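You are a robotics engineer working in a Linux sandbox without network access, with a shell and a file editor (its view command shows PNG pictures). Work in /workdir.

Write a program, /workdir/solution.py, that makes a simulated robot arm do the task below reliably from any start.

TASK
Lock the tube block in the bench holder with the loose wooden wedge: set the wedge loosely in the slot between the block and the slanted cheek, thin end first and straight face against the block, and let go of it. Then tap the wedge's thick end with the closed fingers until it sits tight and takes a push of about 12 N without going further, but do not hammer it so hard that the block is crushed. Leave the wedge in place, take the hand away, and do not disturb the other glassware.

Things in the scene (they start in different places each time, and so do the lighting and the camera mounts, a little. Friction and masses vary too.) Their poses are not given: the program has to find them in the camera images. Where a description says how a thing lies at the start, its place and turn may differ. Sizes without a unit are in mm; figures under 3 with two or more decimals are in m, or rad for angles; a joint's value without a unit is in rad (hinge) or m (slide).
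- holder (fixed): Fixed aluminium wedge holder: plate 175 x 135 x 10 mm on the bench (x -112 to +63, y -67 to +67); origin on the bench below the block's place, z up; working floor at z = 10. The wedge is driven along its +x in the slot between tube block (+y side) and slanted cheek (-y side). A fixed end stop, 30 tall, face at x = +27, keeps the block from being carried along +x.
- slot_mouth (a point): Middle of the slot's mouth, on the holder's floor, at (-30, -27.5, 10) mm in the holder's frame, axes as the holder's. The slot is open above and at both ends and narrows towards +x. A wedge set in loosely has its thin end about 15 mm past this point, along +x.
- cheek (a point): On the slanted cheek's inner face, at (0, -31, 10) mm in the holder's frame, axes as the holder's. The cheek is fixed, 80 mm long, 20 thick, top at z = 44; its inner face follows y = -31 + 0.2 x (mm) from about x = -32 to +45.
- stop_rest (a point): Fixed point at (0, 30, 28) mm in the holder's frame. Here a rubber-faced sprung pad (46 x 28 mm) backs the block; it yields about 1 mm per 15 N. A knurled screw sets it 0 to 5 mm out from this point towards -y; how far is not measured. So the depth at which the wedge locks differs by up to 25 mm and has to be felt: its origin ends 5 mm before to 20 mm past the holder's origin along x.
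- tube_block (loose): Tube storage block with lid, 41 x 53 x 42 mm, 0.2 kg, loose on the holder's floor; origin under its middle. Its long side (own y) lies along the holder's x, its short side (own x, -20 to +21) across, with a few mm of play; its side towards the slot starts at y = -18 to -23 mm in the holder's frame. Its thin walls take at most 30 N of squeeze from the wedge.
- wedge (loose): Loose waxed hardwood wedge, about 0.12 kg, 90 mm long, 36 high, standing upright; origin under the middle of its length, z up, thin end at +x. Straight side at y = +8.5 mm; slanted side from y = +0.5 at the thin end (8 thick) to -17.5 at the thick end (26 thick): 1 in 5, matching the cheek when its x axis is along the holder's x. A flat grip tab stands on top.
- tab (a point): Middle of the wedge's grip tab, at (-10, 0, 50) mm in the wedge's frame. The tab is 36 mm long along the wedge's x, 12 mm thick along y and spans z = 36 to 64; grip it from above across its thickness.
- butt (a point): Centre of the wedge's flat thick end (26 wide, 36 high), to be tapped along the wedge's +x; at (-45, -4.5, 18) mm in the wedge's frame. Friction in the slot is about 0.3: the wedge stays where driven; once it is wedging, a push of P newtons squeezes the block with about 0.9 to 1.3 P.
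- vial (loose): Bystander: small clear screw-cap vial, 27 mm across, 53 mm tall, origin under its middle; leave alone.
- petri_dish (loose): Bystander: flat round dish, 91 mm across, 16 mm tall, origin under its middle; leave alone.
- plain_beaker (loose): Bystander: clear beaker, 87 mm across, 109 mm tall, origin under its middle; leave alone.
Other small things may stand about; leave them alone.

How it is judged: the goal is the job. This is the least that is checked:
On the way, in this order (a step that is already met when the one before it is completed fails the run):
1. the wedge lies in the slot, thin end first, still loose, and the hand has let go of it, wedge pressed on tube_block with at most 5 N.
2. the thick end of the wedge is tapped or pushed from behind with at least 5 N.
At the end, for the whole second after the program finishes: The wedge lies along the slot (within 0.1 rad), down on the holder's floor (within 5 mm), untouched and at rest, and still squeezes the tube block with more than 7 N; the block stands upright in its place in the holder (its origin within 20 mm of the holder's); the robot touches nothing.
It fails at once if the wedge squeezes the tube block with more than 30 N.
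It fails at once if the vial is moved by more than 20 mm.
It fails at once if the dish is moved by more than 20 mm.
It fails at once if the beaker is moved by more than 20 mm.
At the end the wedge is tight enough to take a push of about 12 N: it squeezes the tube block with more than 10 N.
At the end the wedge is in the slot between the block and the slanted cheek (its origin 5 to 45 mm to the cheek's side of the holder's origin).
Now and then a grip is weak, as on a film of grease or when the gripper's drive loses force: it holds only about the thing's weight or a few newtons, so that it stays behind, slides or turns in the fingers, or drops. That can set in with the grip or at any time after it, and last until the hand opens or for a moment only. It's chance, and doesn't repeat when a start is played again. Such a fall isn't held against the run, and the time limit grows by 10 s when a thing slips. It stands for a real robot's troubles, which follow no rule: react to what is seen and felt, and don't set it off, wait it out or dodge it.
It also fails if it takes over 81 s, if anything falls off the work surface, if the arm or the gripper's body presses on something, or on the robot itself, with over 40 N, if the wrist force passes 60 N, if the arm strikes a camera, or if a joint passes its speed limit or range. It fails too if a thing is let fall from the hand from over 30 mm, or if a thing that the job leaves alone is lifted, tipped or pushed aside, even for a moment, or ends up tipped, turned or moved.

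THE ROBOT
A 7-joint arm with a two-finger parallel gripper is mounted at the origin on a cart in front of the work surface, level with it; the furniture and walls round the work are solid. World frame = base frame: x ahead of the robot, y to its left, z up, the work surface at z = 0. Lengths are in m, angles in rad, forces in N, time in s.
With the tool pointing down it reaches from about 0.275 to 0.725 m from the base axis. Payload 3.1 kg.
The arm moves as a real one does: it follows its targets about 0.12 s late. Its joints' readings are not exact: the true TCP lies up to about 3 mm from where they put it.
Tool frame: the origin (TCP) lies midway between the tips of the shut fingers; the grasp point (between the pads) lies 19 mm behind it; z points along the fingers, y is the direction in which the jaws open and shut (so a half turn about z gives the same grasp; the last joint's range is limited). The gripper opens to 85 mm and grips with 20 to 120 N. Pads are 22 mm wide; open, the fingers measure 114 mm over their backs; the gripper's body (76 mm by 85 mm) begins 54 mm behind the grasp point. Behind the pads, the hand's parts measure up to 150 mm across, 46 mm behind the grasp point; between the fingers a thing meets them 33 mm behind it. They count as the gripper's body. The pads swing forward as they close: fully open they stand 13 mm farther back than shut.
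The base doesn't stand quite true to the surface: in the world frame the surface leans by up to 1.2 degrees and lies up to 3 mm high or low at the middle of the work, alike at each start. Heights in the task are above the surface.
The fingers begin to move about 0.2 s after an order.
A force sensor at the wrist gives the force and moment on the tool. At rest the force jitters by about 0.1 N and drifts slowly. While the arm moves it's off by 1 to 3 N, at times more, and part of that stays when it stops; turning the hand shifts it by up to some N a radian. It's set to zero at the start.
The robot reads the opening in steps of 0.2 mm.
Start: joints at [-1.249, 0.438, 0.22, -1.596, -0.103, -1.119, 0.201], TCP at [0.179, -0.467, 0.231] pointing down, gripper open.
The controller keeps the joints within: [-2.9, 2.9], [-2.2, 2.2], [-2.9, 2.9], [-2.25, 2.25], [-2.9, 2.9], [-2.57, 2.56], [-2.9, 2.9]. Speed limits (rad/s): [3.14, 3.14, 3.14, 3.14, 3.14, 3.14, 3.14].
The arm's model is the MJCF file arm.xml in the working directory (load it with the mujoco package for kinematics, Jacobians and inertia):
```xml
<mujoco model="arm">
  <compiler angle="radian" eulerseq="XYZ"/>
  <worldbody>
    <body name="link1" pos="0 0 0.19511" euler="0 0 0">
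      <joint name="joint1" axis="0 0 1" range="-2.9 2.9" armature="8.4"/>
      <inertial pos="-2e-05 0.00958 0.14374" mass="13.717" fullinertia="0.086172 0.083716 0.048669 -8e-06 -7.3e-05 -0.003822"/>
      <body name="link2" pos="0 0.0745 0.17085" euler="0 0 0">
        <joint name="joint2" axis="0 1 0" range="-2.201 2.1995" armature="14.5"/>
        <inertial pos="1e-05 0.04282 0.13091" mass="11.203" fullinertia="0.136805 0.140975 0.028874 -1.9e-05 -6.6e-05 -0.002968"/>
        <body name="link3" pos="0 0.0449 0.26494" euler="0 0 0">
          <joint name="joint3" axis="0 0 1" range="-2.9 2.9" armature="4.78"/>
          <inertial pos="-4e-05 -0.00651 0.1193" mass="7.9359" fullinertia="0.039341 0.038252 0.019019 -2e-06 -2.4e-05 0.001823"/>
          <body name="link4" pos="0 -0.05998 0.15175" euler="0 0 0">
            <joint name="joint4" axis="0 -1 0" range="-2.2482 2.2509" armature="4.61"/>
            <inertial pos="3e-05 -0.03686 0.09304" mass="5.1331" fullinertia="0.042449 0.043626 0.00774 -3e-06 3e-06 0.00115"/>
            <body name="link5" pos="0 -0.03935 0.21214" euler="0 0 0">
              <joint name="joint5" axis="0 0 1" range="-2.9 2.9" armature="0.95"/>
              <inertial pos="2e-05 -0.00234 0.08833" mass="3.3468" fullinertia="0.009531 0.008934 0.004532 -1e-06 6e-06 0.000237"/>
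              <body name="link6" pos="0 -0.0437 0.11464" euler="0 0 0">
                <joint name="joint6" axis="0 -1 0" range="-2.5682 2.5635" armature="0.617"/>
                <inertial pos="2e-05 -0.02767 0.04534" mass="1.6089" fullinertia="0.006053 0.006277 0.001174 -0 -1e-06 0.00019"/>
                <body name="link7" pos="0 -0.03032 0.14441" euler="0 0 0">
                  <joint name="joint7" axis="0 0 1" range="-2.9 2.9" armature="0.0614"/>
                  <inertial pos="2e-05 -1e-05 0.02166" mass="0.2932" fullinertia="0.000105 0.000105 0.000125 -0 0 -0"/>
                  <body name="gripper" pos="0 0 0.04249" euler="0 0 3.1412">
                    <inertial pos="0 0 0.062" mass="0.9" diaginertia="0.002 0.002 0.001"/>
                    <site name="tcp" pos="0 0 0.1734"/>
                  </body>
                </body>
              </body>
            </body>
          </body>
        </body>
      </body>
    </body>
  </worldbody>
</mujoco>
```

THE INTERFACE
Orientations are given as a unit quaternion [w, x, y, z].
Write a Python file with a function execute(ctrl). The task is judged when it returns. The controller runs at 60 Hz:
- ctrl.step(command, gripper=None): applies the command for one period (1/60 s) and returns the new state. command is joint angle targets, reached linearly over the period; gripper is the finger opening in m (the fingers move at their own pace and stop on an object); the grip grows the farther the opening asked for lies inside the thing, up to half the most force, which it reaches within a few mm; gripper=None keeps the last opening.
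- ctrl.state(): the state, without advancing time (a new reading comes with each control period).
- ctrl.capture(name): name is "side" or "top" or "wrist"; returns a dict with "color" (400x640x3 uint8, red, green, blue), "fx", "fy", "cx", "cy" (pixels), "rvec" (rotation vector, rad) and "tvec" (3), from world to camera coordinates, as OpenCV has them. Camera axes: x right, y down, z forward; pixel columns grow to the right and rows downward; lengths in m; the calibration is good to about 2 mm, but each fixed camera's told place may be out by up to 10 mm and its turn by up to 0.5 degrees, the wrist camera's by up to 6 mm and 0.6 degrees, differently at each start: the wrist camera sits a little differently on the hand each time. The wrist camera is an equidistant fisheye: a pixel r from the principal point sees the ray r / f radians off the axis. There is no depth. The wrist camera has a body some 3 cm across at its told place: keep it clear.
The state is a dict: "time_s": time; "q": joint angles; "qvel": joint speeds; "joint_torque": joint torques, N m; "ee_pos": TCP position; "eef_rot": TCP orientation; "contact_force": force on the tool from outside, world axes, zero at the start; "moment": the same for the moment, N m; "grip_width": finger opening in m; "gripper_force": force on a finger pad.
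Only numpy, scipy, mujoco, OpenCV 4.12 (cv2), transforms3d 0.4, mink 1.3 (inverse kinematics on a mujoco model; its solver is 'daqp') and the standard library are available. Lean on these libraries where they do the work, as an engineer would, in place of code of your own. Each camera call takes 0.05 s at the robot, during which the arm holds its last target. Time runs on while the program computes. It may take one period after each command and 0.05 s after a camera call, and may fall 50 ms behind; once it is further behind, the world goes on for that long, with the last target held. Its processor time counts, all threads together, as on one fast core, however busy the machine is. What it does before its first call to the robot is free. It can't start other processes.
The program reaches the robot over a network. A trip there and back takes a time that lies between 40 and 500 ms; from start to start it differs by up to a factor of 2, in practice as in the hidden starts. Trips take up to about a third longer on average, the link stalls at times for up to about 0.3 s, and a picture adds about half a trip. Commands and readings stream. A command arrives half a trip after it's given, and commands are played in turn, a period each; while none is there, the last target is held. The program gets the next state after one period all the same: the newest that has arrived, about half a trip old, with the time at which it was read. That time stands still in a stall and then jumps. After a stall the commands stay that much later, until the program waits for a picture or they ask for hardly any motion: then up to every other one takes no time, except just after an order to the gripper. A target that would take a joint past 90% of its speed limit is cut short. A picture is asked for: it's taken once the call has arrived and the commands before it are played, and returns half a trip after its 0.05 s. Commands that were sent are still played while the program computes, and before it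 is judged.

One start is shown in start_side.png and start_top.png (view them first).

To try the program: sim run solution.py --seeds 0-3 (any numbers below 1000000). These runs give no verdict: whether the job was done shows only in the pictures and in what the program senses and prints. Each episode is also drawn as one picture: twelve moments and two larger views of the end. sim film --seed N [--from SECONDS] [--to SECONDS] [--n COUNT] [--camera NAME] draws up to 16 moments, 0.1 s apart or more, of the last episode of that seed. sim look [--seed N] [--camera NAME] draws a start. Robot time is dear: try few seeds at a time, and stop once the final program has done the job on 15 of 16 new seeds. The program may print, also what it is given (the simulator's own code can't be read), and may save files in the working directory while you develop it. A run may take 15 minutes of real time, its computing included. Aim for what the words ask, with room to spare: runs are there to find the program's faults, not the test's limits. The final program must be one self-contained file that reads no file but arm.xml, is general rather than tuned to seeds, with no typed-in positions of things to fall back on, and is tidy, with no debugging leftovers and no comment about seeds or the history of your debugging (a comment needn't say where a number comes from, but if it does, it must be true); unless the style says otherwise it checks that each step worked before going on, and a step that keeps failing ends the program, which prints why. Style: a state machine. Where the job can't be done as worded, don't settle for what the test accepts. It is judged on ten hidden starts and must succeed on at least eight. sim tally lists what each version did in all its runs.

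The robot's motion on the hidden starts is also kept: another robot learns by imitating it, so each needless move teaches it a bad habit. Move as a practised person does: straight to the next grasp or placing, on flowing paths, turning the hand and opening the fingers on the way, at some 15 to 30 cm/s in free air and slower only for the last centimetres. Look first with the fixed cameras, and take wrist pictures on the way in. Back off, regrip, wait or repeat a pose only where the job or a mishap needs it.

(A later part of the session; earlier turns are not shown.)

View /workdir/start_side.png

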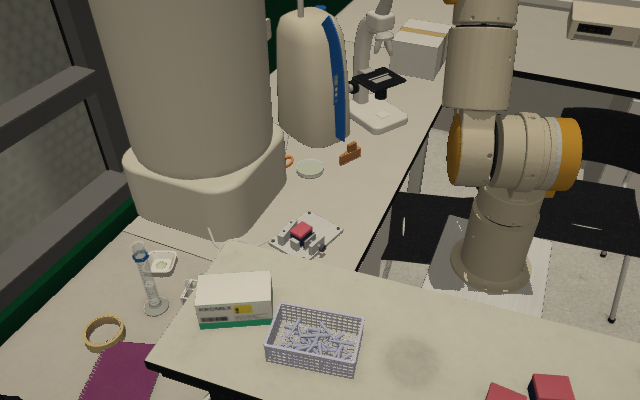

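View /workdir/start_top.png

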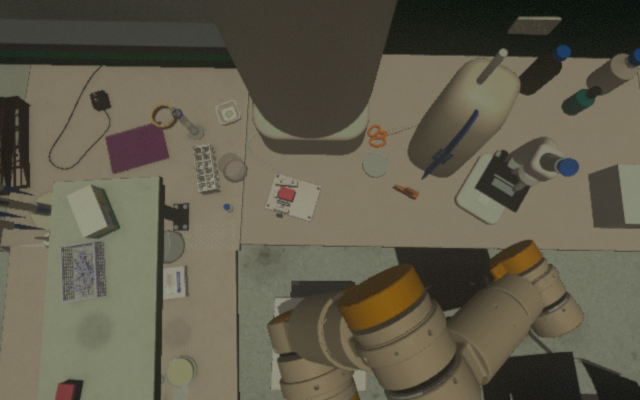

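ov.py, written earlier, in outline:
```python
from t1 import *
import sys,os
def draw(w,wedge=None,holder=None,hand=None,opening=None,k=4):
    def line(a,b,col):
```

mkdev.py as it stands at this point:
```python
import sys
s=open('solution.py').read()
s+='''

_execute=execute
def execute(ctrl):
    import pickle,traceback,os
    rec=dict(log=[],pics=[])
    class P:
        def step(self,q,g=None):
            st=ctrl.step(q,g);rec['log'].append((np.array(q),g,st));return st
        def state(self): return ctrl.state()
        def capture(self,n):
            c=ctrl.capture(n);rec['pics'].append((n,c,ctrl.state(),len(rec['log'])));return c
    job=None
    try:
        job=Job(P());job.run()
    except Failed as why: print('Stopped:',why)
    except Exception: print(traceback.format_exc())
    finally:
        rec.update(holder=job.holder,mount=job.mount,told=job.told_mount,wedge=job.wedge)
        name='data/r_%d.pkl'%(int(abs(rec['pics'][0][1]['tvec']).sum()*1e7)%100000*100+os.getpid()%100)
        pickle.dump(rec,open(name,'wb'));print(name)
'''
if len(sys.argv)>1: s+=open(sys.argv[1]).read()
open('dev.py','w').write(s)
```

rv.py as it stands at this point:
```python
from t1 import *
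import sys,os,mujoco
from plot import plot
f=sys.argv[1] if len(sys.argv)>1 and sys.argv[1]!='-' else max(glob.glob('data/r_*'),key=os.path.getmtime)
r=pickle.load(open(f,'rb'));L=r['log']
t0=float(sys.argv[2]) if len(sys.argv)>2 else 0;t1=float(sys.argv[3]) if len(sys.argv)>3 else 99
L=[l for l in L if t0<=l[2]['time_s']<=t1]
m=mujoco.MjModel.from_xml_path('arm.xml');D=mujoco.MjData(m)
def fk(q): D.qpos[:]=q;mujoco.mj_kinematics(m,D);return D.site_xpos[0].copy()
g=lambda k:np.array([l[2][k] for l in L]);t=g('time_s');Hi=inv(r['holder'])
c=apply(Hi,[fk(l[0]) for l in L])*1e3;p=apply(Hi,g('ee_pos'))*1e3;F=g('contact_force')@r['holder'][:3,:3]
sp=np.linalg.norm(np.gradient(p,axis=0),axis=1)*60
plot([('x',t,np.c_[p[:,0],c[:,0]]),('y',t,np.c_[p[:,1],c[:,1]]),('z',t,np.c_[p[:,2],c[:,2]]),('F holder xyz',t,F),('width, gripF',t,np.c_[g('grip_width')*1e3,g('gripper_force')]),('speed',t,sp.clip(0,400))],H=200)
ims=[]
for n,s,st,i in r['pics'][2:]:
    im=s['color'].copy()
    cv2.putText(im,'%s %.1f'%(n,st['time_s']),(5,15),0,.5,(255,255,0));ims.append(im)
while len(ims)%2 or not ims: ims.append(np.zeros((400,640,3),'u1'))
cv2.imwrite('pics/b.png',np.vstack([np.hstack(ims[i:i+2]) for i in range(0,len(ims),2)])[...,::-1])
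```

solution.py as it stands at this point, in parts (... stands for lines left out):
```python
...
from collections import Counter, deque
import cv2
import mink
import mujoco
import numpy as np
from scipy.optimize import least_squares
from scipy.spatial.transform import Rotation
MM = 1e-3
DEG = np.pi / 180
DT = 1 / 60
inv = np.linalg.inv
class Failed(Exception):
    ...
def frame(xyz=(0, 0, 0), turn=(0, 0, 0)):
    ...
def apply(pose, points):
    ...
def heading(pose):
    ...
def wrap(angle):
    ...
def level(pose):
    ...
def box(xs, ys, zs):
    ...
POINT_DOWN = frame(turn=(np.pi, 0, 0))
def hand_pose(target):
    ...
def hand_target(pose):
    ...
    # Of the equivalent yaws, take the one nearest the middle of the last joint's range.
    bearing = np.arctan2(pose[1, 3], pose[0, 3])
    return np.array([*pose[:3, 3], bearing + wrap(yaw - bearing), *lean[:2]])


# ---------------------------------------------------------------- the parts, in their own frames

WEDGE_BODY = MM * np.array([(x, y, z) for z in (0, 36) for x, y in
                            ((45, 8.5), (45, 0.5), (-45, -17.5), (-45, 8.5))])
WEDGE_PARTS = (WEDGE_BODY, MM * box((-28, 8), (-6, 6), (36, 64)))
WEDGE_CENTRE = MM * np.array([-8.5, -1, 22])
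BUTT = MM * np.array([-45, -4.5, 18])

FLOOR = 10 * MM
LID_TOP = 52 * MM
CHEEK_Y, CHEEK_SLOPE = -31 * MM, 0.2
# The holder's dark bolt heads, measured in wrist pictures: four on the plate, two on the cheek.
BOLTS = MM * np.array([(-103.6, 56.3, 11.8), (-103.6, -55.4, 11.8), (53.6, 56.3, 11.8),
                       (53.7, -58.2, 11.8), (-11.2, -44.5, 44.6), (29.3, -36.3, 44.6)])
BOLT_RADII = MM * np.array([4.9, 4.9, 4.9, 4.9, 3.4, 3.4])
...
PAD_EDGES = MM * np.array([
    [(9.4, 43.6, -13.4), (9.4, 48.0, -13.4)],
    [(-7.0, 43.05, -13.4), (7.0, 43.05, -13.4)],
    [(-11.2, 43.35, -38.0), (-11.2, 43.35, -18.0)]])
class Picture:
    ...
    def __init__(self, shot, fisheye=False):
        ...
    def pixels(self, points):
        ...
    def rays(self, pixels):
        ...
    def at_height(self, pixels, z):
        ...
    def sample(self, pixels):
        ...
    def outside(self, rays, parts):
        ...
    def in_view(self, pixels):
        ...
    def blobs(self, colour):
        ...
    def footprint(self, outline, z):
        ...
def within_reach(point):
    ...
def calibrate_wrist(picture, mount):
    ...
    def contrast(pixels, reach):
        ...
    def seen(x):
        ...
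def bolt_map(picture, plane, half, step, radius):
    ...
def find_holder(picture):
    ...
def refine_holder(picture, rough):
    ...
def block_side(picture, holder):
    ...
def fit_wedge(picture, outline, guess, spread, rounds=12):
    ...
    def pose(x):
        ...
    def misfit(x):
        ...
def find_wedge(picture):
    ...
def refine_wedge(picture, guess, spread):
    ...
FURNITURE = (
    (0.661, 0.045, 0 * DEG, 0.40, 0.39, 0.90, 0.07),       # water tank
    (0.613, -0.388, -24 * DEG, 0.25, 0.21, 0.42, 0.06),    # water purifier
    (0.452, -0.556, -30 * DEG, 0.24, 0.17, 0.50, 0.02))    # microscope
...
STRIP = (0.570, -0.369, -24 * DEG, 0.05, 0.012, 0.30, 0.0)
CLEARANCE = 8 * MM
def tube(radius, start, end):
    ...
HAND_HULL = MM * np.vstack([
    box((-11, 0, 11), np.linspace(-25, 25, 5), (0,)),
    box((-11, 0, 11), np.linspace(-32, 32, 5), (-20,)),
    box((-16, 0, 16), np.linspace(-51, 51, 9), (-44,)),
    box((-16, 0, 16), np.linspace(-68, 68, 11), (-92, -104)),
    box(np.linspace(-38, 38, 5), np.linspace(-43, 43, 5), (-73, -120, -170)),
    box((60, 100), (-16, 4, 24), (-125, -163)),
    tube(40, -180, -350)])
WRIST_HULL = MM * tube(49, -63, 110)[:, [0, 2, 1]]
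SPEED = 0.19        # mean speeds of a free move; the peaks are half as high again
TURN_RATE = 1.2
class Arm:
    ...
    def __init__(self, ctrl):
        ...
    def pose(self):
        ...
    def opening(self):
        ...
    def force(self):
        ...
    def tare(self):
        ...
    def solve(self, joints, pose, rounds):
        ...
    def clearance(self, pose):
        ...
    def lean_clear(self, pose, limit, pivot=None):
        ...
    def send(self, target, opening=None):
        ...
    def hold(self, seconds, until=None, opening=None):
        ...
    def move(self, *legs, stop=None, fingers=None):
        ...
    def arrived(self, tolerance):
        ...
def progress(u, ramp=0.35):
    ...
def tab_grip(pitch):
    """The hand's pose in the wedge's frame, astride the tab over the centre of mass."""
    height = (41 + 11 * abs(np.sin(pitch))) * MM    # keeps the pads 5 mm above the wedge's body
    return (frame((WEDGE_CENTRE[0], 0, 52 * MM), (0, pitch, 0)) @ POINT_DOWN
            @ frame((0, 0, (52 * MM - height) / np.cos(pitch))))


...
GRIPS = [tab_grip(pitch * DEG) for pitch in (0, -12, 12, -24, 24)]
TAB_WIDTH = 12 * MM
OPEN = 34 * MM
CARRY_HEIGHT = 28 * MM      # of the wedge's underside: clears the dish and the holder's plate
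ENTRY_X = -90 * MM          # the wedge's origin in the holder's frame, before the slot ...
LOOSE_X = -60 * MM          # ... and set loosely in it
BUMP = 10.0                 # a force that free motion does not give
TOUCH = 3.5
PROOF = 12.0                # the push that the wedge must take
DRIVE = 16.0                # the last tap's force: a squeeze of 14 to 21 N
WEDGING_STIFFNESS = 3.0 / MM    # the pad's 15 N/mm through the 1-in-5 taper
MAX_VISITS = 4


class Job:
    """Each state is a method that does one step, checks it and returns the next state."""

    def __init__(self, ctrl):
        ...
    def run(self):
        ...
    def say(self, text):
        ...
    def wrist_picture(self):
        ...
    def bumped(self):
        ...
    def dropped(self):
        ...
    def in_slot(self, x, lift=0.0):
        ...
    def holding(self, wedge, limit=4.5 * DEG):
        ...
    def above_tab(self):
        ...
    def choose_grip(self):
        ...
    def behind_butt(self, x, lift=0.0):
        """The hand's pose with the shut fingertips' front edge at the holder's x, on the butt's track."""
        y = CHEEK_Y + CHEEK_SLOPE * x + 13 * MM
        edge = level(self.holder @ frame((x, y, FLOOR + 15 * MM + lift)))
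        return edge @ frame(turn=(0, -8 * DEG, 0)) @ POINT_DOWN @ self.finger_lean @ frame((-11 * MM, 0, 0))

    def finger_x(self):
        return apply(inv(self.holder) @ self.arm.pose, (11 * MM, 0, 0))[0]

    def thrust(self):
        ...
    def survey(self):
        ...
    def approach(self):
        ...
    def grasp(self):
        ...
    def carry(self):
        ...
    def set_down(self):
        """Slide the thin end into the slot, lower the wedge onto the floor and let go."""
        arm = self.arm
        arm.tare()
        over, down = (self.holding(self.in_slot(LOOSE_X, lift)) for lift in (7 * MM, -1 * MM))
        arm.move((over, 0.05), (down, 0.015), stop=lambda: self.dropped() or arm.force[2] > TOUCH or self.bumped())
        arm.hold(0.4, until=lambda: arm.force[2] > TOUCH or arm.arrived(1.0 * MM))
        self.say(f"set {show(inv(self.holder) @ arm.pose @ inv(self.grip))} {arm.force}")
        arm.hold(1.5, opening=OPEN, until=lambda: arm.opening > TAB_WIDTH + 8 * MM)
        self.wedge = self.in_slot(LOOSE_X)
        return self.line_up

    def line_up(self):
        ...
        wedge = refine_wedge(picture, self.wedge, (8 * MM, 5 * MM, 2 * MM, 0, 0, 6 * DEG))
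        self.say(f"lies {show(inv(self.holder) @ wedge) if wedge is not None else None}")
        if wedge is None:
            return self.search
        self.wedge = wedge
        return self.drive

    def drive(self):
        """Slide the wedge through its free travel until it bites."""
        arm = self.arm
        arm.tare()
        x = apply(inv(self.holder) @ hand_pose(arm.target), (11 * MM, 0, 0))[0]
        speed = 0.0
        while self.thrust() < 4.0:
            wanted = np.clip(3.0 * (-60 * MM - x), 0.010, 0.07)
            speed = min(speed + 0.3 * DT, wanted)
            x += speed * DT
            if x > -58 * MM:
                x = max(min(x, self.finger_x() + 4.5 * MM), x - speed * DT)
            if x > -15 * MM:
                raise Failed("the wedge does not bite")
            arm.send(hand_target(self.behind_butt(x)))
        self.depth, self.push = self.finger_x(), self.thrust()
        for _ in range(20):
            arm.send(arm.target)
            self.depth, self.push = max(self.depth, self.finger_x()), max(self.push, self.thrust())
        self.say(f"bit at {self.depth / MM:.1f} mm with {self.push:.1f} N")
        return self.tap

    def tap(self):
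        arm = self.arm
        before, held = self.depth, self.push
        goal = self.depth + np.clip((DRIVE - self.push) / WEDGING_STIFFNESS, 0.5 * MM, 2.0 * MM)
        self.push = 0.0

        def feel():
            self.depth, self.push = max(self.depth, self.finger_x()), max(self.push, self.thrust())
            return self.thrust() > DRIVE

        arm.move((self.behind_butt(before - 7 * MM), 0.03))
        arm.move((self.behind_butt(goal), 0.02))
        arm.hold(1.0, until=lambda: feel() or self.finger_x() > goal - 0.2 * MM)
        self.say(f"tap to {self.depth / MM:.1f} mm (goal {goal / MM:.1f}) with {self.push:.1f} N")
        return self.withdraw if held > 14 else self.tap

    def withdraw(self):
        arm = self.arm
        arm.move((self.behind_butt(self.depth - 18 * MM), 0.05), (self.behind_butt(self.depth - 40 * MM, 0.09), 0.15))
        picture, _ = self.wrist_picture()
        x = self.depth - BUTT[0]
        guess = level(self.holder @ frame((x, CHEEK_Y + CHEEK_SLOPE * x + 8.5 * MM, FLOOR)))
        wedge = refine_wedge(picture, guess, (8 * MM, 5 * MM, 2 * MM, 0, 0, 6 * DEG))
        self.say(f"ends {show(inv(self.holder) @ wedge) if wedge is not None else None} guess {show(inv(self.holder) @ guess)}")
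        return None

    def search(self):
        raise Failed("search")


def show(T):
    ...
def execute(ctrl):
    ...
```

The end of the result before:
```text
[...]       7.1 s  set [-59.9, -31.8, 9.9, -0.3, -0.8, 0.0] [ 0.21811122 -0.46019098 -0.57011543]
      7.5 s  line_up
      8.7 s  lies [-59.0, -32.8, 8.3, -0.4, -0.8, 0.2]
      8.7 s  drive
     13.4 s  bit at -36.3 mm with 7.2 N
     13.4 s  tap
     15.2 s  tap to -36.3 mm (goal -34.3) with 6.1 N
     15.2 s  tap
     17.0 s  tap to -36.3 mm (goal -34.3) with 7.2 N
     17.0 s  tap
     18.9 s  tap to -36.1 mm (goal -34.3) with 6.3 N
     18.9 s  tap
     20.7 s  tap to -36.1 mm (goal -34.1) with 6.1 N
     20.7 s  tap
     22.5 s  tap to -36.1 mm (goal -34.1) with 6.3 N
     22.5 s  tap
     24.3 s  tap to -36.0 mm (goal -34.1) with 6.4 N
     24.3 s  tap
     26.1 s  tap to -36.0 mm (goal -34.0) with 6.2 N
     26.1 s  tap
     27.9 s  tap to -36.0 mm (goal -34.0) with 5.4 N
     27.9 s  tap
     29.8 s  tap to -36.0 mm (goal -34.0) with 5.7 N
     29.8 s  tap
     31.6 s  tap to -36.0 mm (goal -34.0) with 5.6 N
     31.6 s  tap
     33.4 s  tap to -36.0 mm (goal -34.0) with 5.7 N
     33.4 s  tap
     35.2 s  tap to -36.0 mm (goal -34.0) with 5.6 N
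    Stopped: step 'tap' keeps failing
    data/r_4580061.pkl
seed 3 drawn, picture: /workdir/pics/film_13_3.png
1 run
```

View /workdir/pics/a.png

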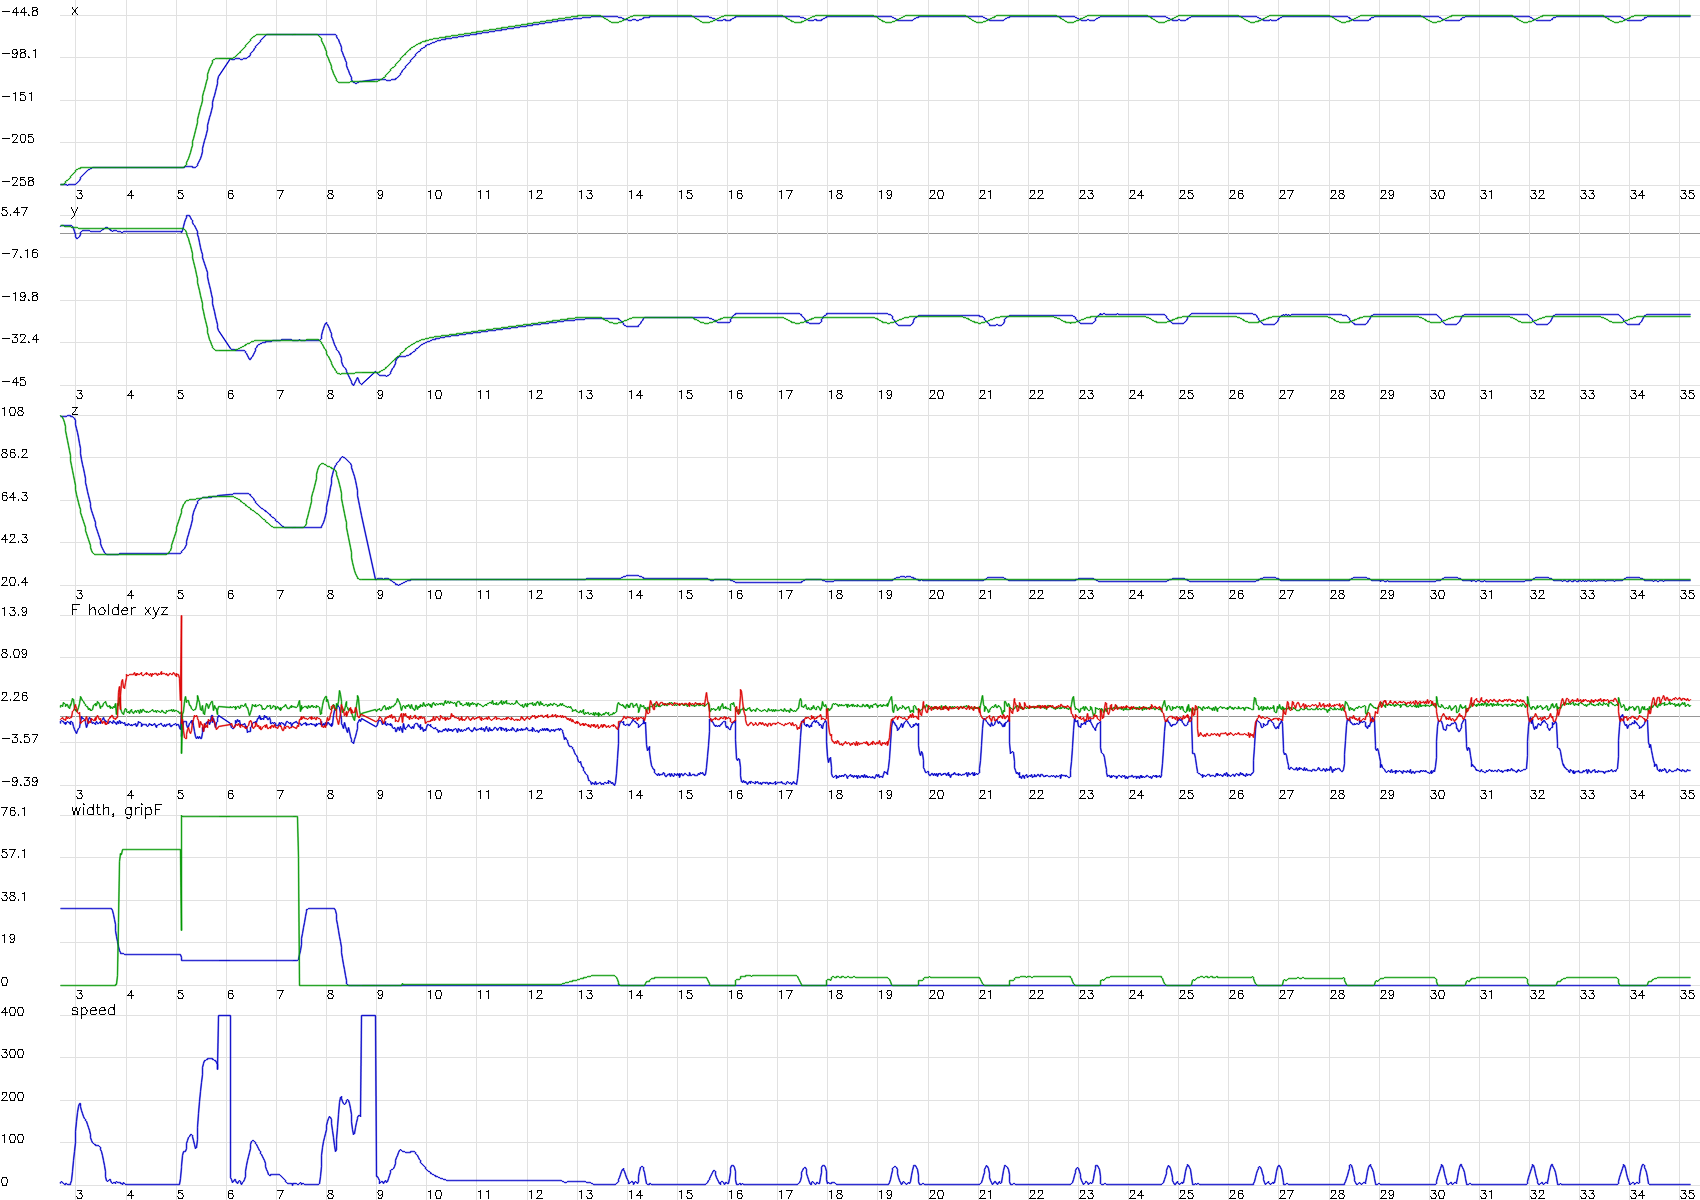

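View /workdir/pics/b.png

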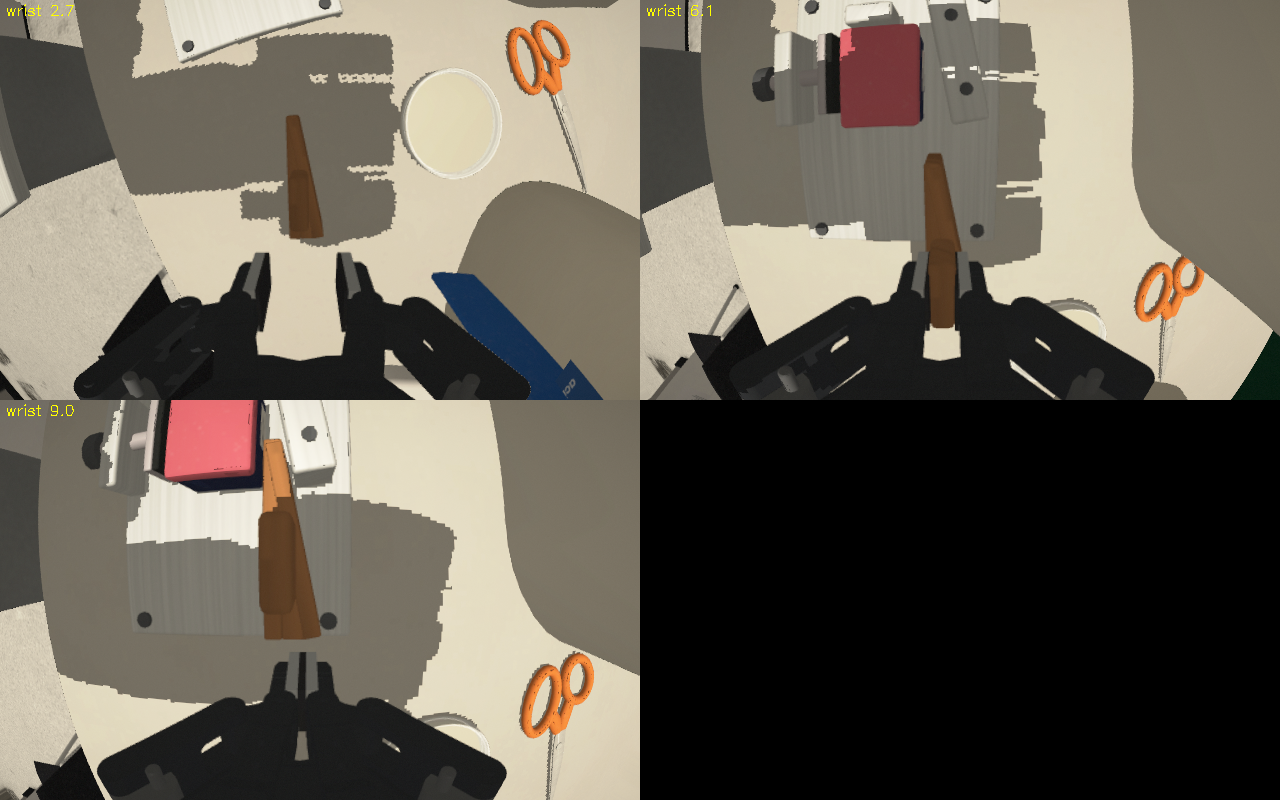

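```bash
cd /workdir; cat > t5.py <<'E'
from ov import *
r=pickle.load(open(max(glob.glob('data/r_*'),key=os.path.getmtime),'rb'))
out=[]
for i,W,box_ in ((3,None,(130,340,255,355)),(4,r['wedge'],(30,240,235,335))):
    w,hand,o=pic(r,i)
    if W is None: W=hand@inv(GRIPS[0])
    k=7;im=draw(w,W,None,hand,o,k)
    for c in w.blobs('wood'):
        for p in c: cv2.circle(im,tuple(((p+.5)*k).astype(int)),1,(255,255,0),-1)
    out.append(im[box_[0]*k:box_[1]*k,box_[2]*k:box_[3]*k])
cv2.imwrite('pics/a.png',np.hstack(out)[...,::-1])
w,_,_=pic(r,2);print(w.rgb[150,283:312].T)
for l in r['log']:
    s=l[2]
    if 3.7<s['time_s']<4.05 or 5.03<s['time_s']<5.2: print(round(s['time_s'],2),l[1],s['grip_width'],round(s['gripper_force'],1),s['contact_force']@r['wedge'][:3,:3],s['moment']@r['wedge'][:3,:3])
E
python t5.py
```

View /workdir/pics/a.png

```text
[[109 110 110 100  89  89  88  90  89  89  91  90  91  93  93  94  96  93  92  90  87  86  79  89 102 111 109 111 110]
 [103 105 104  88  65  59  60  60  60  61  62  59  61  63  63  63  64  63  62  60  59  57  54  71  92 105 103 105 104]
 [ 90  92  91  74  44  34  35  37  35  35  38  34  36  37  36  37  37  38  36  35  34  33  32  54  78  92  90  93  91]]
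3.72 0.007285714285714286 0.03404 0.0 [-0.81  1.24  0.21] [0.01 0.01 0.01]
3.73 0.006714285714285714 0.033488 0.0 [-0.98  1.04  0.13] [0.   0.01 0.01]
3.75 0.006142857142857143 0.031648 0.0 [-0.5   1.44 -0.31] [0.02 0.01 0.01]
3.77 0.005571428571428571 0.029256 0.0 [-0.81  1.18 -0.28] [0.04 0.01 0.01]
3.78 0.005 0.026864 0.0 [-0.86  1.73 -0.26] [0.04 0.01 0.  ]
3.8 None 0.024472 0.2 [-0.81  1.66 -0.41] [0.   0.02 0.01]
3.82 None 0.021896 0.2 [-1.09  0.22 -0.09] [-0.09  0.05  0.02]
3.83 None 0.019504 4.2 [-0.67  1.82 -0.1 ] [ 0.17 -0.03  0.01]
3.85 None 0.017296 27.9 [-0.93  1.48  3.29] [ 0.12 -0.01  0.03]
3.87 None 0.015272 55.4 [-0.48  2.53  4.14] [ 0.24 -0.03  0.04]
3.88 None 0.014536 59.1 [-0.72  1.2   0.95] [0.1  0.03 0.01]
3.9 None 0.014168 58.6 [-0.89  1.01  2.87] [-0.05  0.08 -0.01]
3.92 None 0.014168 58.6 [-0.8   0.64  4.67] [-0.08  0.07 -0.02]
3.93 None 0.013984 60.7 [-0.78  0.38  5.03] [-0.07  0.09 -0.02]
3.95 None 0.013984 60.7 [-0.95  0.28  3.98] [-0.14  0.09 -0.01]
3.97 None 0.0138 60.7 [-0.71  0.84  3.87] [-0.15  0.11 -0.  ]
3.98 None 0.0138 60.7 [-1.17  1.12  4.62] [-0.12  0.16 -0.01]
4.0 None 0.0138 60.7 [-1.09  0.92  5.4 ] [-0.11  0.18 -0.03]
4.02 None 0.0138 60.8 [-1.05  0.71  5.82] [-0.12  0.16 -0.03]
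4.03 None 0.0138 60.8 [-1.16  0.51  5.66] [-0.17  0.13 -0.02]
5.03 None 0.0138 60.8 [-0.96  0.59  5.71] [-0.16  0.14 -0.01]
5.05 None 0.0138 60.8 [-1.03  0.63  5.72] [-0.16  0.15 -0.02]
5.07 None 0.0138 60.8 [-1.38  0.44  5.22] [-0.15  0.17 -0.02]
5.08 None 0.0138 60.7 [-1.82  0.4   2.16] [-0.15  0.19  0.  ]
5.1 None 0.012328 24.4 [ 0.49  0.63 13.91] [ 1.33 -0.08 -0.16]
5.12 None 0.010856 76.1 [-2.77 -5.04 -0.99] [-0.59  0.16 -0.01]
5.13 None 0.010856 75.4 [-1.7   0.22 -0.44] [-0.01  0.08  0.01]
5.15 None 0.010856 75.3 [-0.69  0.77 -1.88] [-0.02  0.01  0.01]
5.17 None 0.010856 75.3 [-0.72  2.11 -2.82] [ 0.12 -0.01  0.  ]
5.18 None 0.010856 75.3 [-0.66  2.71 -3.03] [ 0.15 -0.02  0.01]
```

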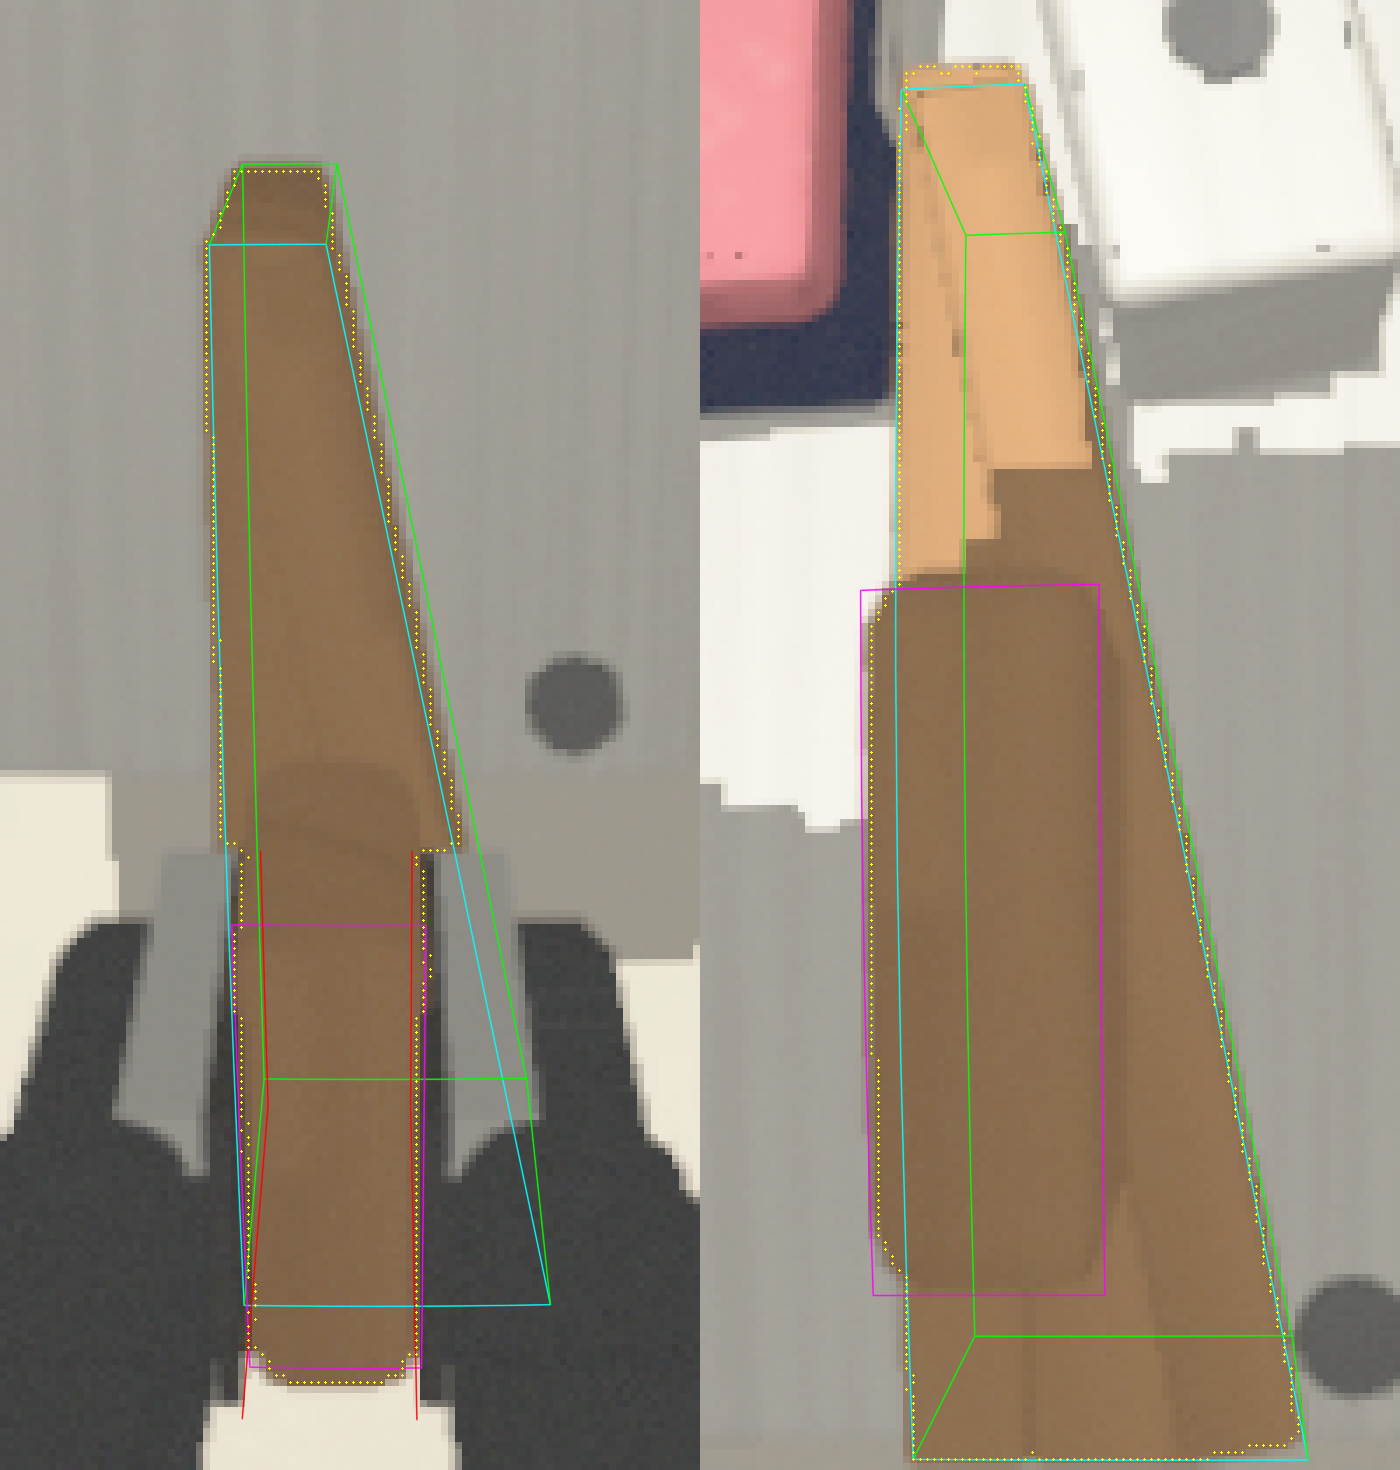

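```bash
cd /workdir; cat > t6.py <<'E'
from ov import *
import solution
r=pickle.load(open(max(glob.glob('data/r_*'),key=os.path.getmtime),'rb'))
H=r['holder'];print('holder',show(H))
def wp(i):
    w,hand,o=pic(r,i);inner=o/2
    w.hand_parts=[apply(hand,p) for p in [box((-12*MM,12*MM),(s*inner,s*(inner+.016)),(0,-.06)) for s in(1,-1)]+[MM*box((-20,20),(-75,75),(-38,-110))]]
    return w,hand
w4,_=wp(4);print('holder from 4',show(refine_holder(w4,H)) )
d=pickle.load(open('data/p1_497_-28.pkl','rb'));P=d['pics']
W0=frame((.4886,-.2444,0),(0,0,72.6*DEG))
for c in (0,.7,1.2,1.8,2.5):
  for side in (0,.25,.5):
    body=[];tab=[]
    for x,y,sy in ((45,8.5,1),(45,.5,-1),(-45,-17.5,-1),(-45,8.5,1)):
        y-=sy*side;body+=[(x,y-sy*c,0),(x,y,c),(x,y,36-c),(x,y-sy*c,36)]
    tab=np.vstack([box((-28,8),(-4,4),(36,62)),box((-26,6),(-6,6),(36,62)),box((-26,6),(-4,4),(64,))])
    solution.WEDGE_PARTS=(np.array(body)*MM,tab*MM);o=[]
    def go(w,G,sp=(.02,.02,.02,0,0,.2)):
        e=w.pixels(apply(G,WEDGE_CENTRE));ol=max([b for b in w.blobs('wood') if np.linalg.norm(b-e,axis=1).min()<50],key=len)
        return fit_wedge(w,ol,G,sp,30)
    T,m=go(wp(2)[0],W0);o+=[T[2,3]*1e3,m]
    T,m=go(w4,r['wedge']);o+=[(inv(H)@T)[2,3]*1e3,m]
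    for k in (1,2,5):
        w=Picture(P[k][0],True);w.pose=w.pose@inv(r['told'])@r['mount'];T,m=go(w,W0);o+=[T[2,3]*1e3,m]
    w,hand=wp(3);G=hand@inv(GRIPS[0]);T,m=go(w,G,(.005,.002,.02,.03,0,.02))
    print(c,side,np.array(o),show(inv(G)@T),round(m,2))
E
python t6.py
```

```text
holder [497.96 -17.5   -3.65   0.37   0.76  87.35]
holder from 4 [497.93 -17.04  -3.22   0.37   0.95  87.46]
0 0 [-5.62  0.4   8.87  0.48 -3.92  0.31 -5.96  0.52 -4.9   0.32] [-1.6   1.43 -7.55  0.43  0.   -0.09] 0.25
0 0.25 [-3.61  0.3   9.86  0.44 -2.43  0.32 -5.06  0.43 -3.28  0.25] [-0.44  0.99 -0.49  0.3   0.   -0.05] 0.24
0 0.5 [-2.06  0.27 10.55  0.51 -0.27  0.39 -4.19  0.39 -1.88  0.25] [ 0.72  0.55  6.56  0.18  0.   -0.01] 0.24
0.7 0 [-5.41  0.38  9.06  0.48 -3.75  0.31 -5.28  0.45 -4.67  0.31] [-1.61  1.4  -7.73  0.26  0.   -0.1 ] 0.25
0.7 0.25 [-3.36  0.29 10.    0.47 -2.24  0.33 -4.43  0.4  -3.09  0.24] [-0.32  0.93  0.28  0.22  0.   -0.06] 0.24
0.7 0.5 [-1.83  0.28 10.62  0.56  0.06  0.41 -3.58  0.42 -1.64  0.25] [ 0.85  0.49  7.41  0.1  -0.   -0.02] 0.24
1.2 0 [-5.02  0.37  9.24  0.49 -3.62  0.31 -4.77  0.43 -4.51  0.3 ] [-1.52  1.36 -7.21  0.2   0.   -0.11] 0.25
1.2 0.25 [-3.19  0.28 10.08  0.5  -2.09  0.34 -3.96  0.42 -2.96  0.24] [-0.22  0.89  0.85  0.16 -0.   -0.06] 0.24
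1.2 0.5 [-1.71  0.28 10.7   0.61  0.33  0.42 -3.13  0.45 -1.38  0.26] [ 0.95  0.44  7.97  0.03 -0.   -0.02] 0.24
1.8 0 [-4.7   0.35  9.48  0.52 -3.48  0.31 -4.16  0.43 -4.22  0.3 ] [-1.38  1.31 -6.46  0.14 -0.   -0.11] 0.26
1.8 0.25 [-2.91  0.28 10.17  0.54 -1.94  0.35 -3.36  0.45 -2.63  0.24] [-0.32  0.88  0.07 -0.06 -0.   -0.07] 0.25
1.8 0.5 [-1.5   0.28 10.84  0.65  0.88  0.43 -2.58  0.51 -0.92  0.25] [ 1.09  0.39  8.66 -0.04 -0.   -0.03] 0.25
2.5 0 [-4.27  0.33  9.71  0.56 -3.2   0.31 -3.47  0.46 -3.6   0.29] [-1.23  1.26 -5.82  0.04 -0.   -0.12] 0.26
2.5 0.25 [-2.59  0.27 10.35  0.6  -1.63  0.36 -2.71  0.52 -1.91  0.24] [-0.18  0.83  0.54 -0.19 -0.   -0.09] 0.25
2.5 0.5 [-1.25  0.29 11.03  0.71  1.35  0.44 -2.06  0.61 -0.2   0.25] [ 1.24  0.34  9.32 -0.15 -0.   -0.04] 0.25
```

```bash
cd /workdir; python - <<'E'
s=open('solution.py').read()
a=s.index("WEDGE_BODY = ");b=s.index("WEDGE_CENTRE =")
s=s[:a]+'''# The wedge as it shows in pictures: its edges are eased, which slims the outline a little.
WEDGE_BODY = MM * np.array([(x, y, z) for z in (0.3, 35.7) for x, y in
                            ((45, 8.2), (45, 0.8), (-45, -17.2), (-45, 8.2))])
WEDGE_TAB = MM * np.vstack([box((-28, 8), (-4, 4), (35, 62)), box((-26, 6), (-6, 6), (35, 62)),
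                            box((-26, 6), (-4, 4), (64,))])
WEDGE_PARTS = (WEDGE_BODY, WEDGE_TAB)
'''+s[b:]
s=s.replace("(41 + 11 * abs(np.sin(pitch))) * MM    # keeps the pads 5 mm above","(43 + 11 * abs(np.sin(pitch))) * MM    # keeps the pads 7 mm above")
s=s.replace("for lift in (7 * MM, -1 * MM))","for lift in (7 * MM, -4 * MM))")
s=s.replace("(down, 0.015)","(down, 0.010)")
a=s.index("    def drive(self):");b=s.index("    def withdraw(self):")
s=s[:a]+'''    def drive(self):
        """Slide the wedge through its free travel until it bites, and draw back for the first tap."""
        arm = self.arm
        arm.tare()
        x, speed = apply(inv(self.holder) @ hand_pose(arm.target), FINGER_EDGE)[0], 0.0
        while self.thrust() < BITE:
            if x > LAST_BITE_X:
                raise Failed("the wedge goes through the slot without biting")
            speed = min(speed + 0.3 * DT, np.clip(4.0 * (FIRST_BITE_X - x), FEEL_SPEED, 0.08))
            # Near the bite, never run far ahead of the readings: the link may stall.
            if x < FIRST_BITE_X or x < self.finger_x() + 7 * MM:
                x += speed * DT
            arm.send(hand_target(self.behind_butt(x)))
        self.stroke = x
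        self.push, self.depth = self.strike(None)
        self.tightness = self.push
        self.say(f"the wedge bit at {self.depth / MM:.1f} mm with {self.push:.1f} N")
        return self.tap

    def strike(self, x):
        """Tap towards x (None: the fingers are on the butt already) and draw back.

        Returns the peak force and the deepest place that the fingers reached.
        """
        arm, felt = self.arm, [(self.thrust(), self.finger_x())]

        def feel():
            felt.append((self.thrust(), self.finger_x()))
            return felt[-1][0] > DRIVE + 3

        if x is not None and not arm.move((self.behind_butt(x), 0.025), stop=feel):
            arm.hold(0.1, until=feel)
        arm.move((self.behind_butt(self.stroke - BACK_OFF), 0.025), stop=lambda: feel() and False)
        arm.hold(1.0, until=lambda: not feel() and felt[-1][0] < 2.5 and felt[-1][1] < max(f[1] for f in felt) - 1 * MM)
        return np.max(felt, axis=0)

    def tap(self):
        """One tap: a little harder than the last until the wedge is tight, then a test at PROOF."""
        tight = self.tightness > DRIVE - 1.5
        aim = PROOF + 1.5 if tight else min(self.tightness + 6, DRIVE)
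        self.stroke += np.clip((aim - self.push) / (ARM_STIFFNESS if tight else DRIVING_STIFFNESS), -3 * MM, 4 * MM)
        self.push, depth = self.strike(self.stroke)
        gone = depth - self.depth
        self.depth, self.tightness = max(self.depth, depth), max(self.tightness, self.push)
        self.say(f"tapped with {self.push:.1f} N (aim {aim:.1f}, {self.stroke / MM:.1f}); the fingers went {gone / MM:+.2f} mm further")
        return self.withdraw if tight and self.push >= PROOF and gone < 0.2 * MM else self.tap

'''+s[b:]
s=s.replace("WEDGING_STIFFNESS = 3.0 / MM    # the pad's 15 N/mm through the 1-in-5 taper\n",'''BITE = 4.0
FIRST_BITE_X, LAST_BITE_X = -58 * MM, -14 * MM      # the butt's place when the wedge can bite
FEEL_SPEED = 0.014
BACK_OFF = 11 * MM
ARM_STIFFNESS = 4.0 / MM        # force per ordered advance against a wedge that holds ...
DRIVING_STIFFNESS = 1.8 / MM    # ... and against one that is still going in
FINGER_EDGE = MM * np.array([11, 0, 0])
''')
s=s.replace("(11 * MM, 0, 0))[0]","FINGER_EDGE)[0]").replace("frame((-11 * MM, 0, 0))","frame(-FINGER_EDGE)")
s=s.replace("arm.move((self.behind_butt(self.depth - 18 * MM), 0.05), (self.behind_butt(self.depth - 40 * MM, 0.09), 0.15))","arm.move((self.behind_butt(self.depth - 18 * MM), 0.05), (self.behind_butt(self.depth - 35 * MM, 0.08), 0.15))")
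open('solution.py','w').write(s)
E
python mkdev.py; sim run dev.py --seeds 3; python rv.py - 2.5
```

View /workdir/pics/a.png

```text
seed 3: ran (8.38 s, 0.07 s of it while the program computed)
  peaks (forces smoothed over 0.04 s; joint_speed as a share of its limit): {'wrist_N': 33.21, 'joint_speed': 0.42}
  printed:
      0.0 s  survey
      0.3 s  approach
      2.5 s  grasp
      3.9 s  carry
      5.0 s  held [-1.1, 0.3, 0.3, -0.0, -0.7, 0.1] side -21.1
      5.0 s  set_down
      6.6 s  set [-60.0, -32.5, 8.9, -0.4, -0.6, 0.0] [-0.16775485 -0.09866071  5.71515037]
      7.0 s  line_up
      7.0 s  search
    Stopped: search
    data/r_4580062.pkl
seed 3 drawn, picture: /workdir/pics/film_14_3.png
1 run
```

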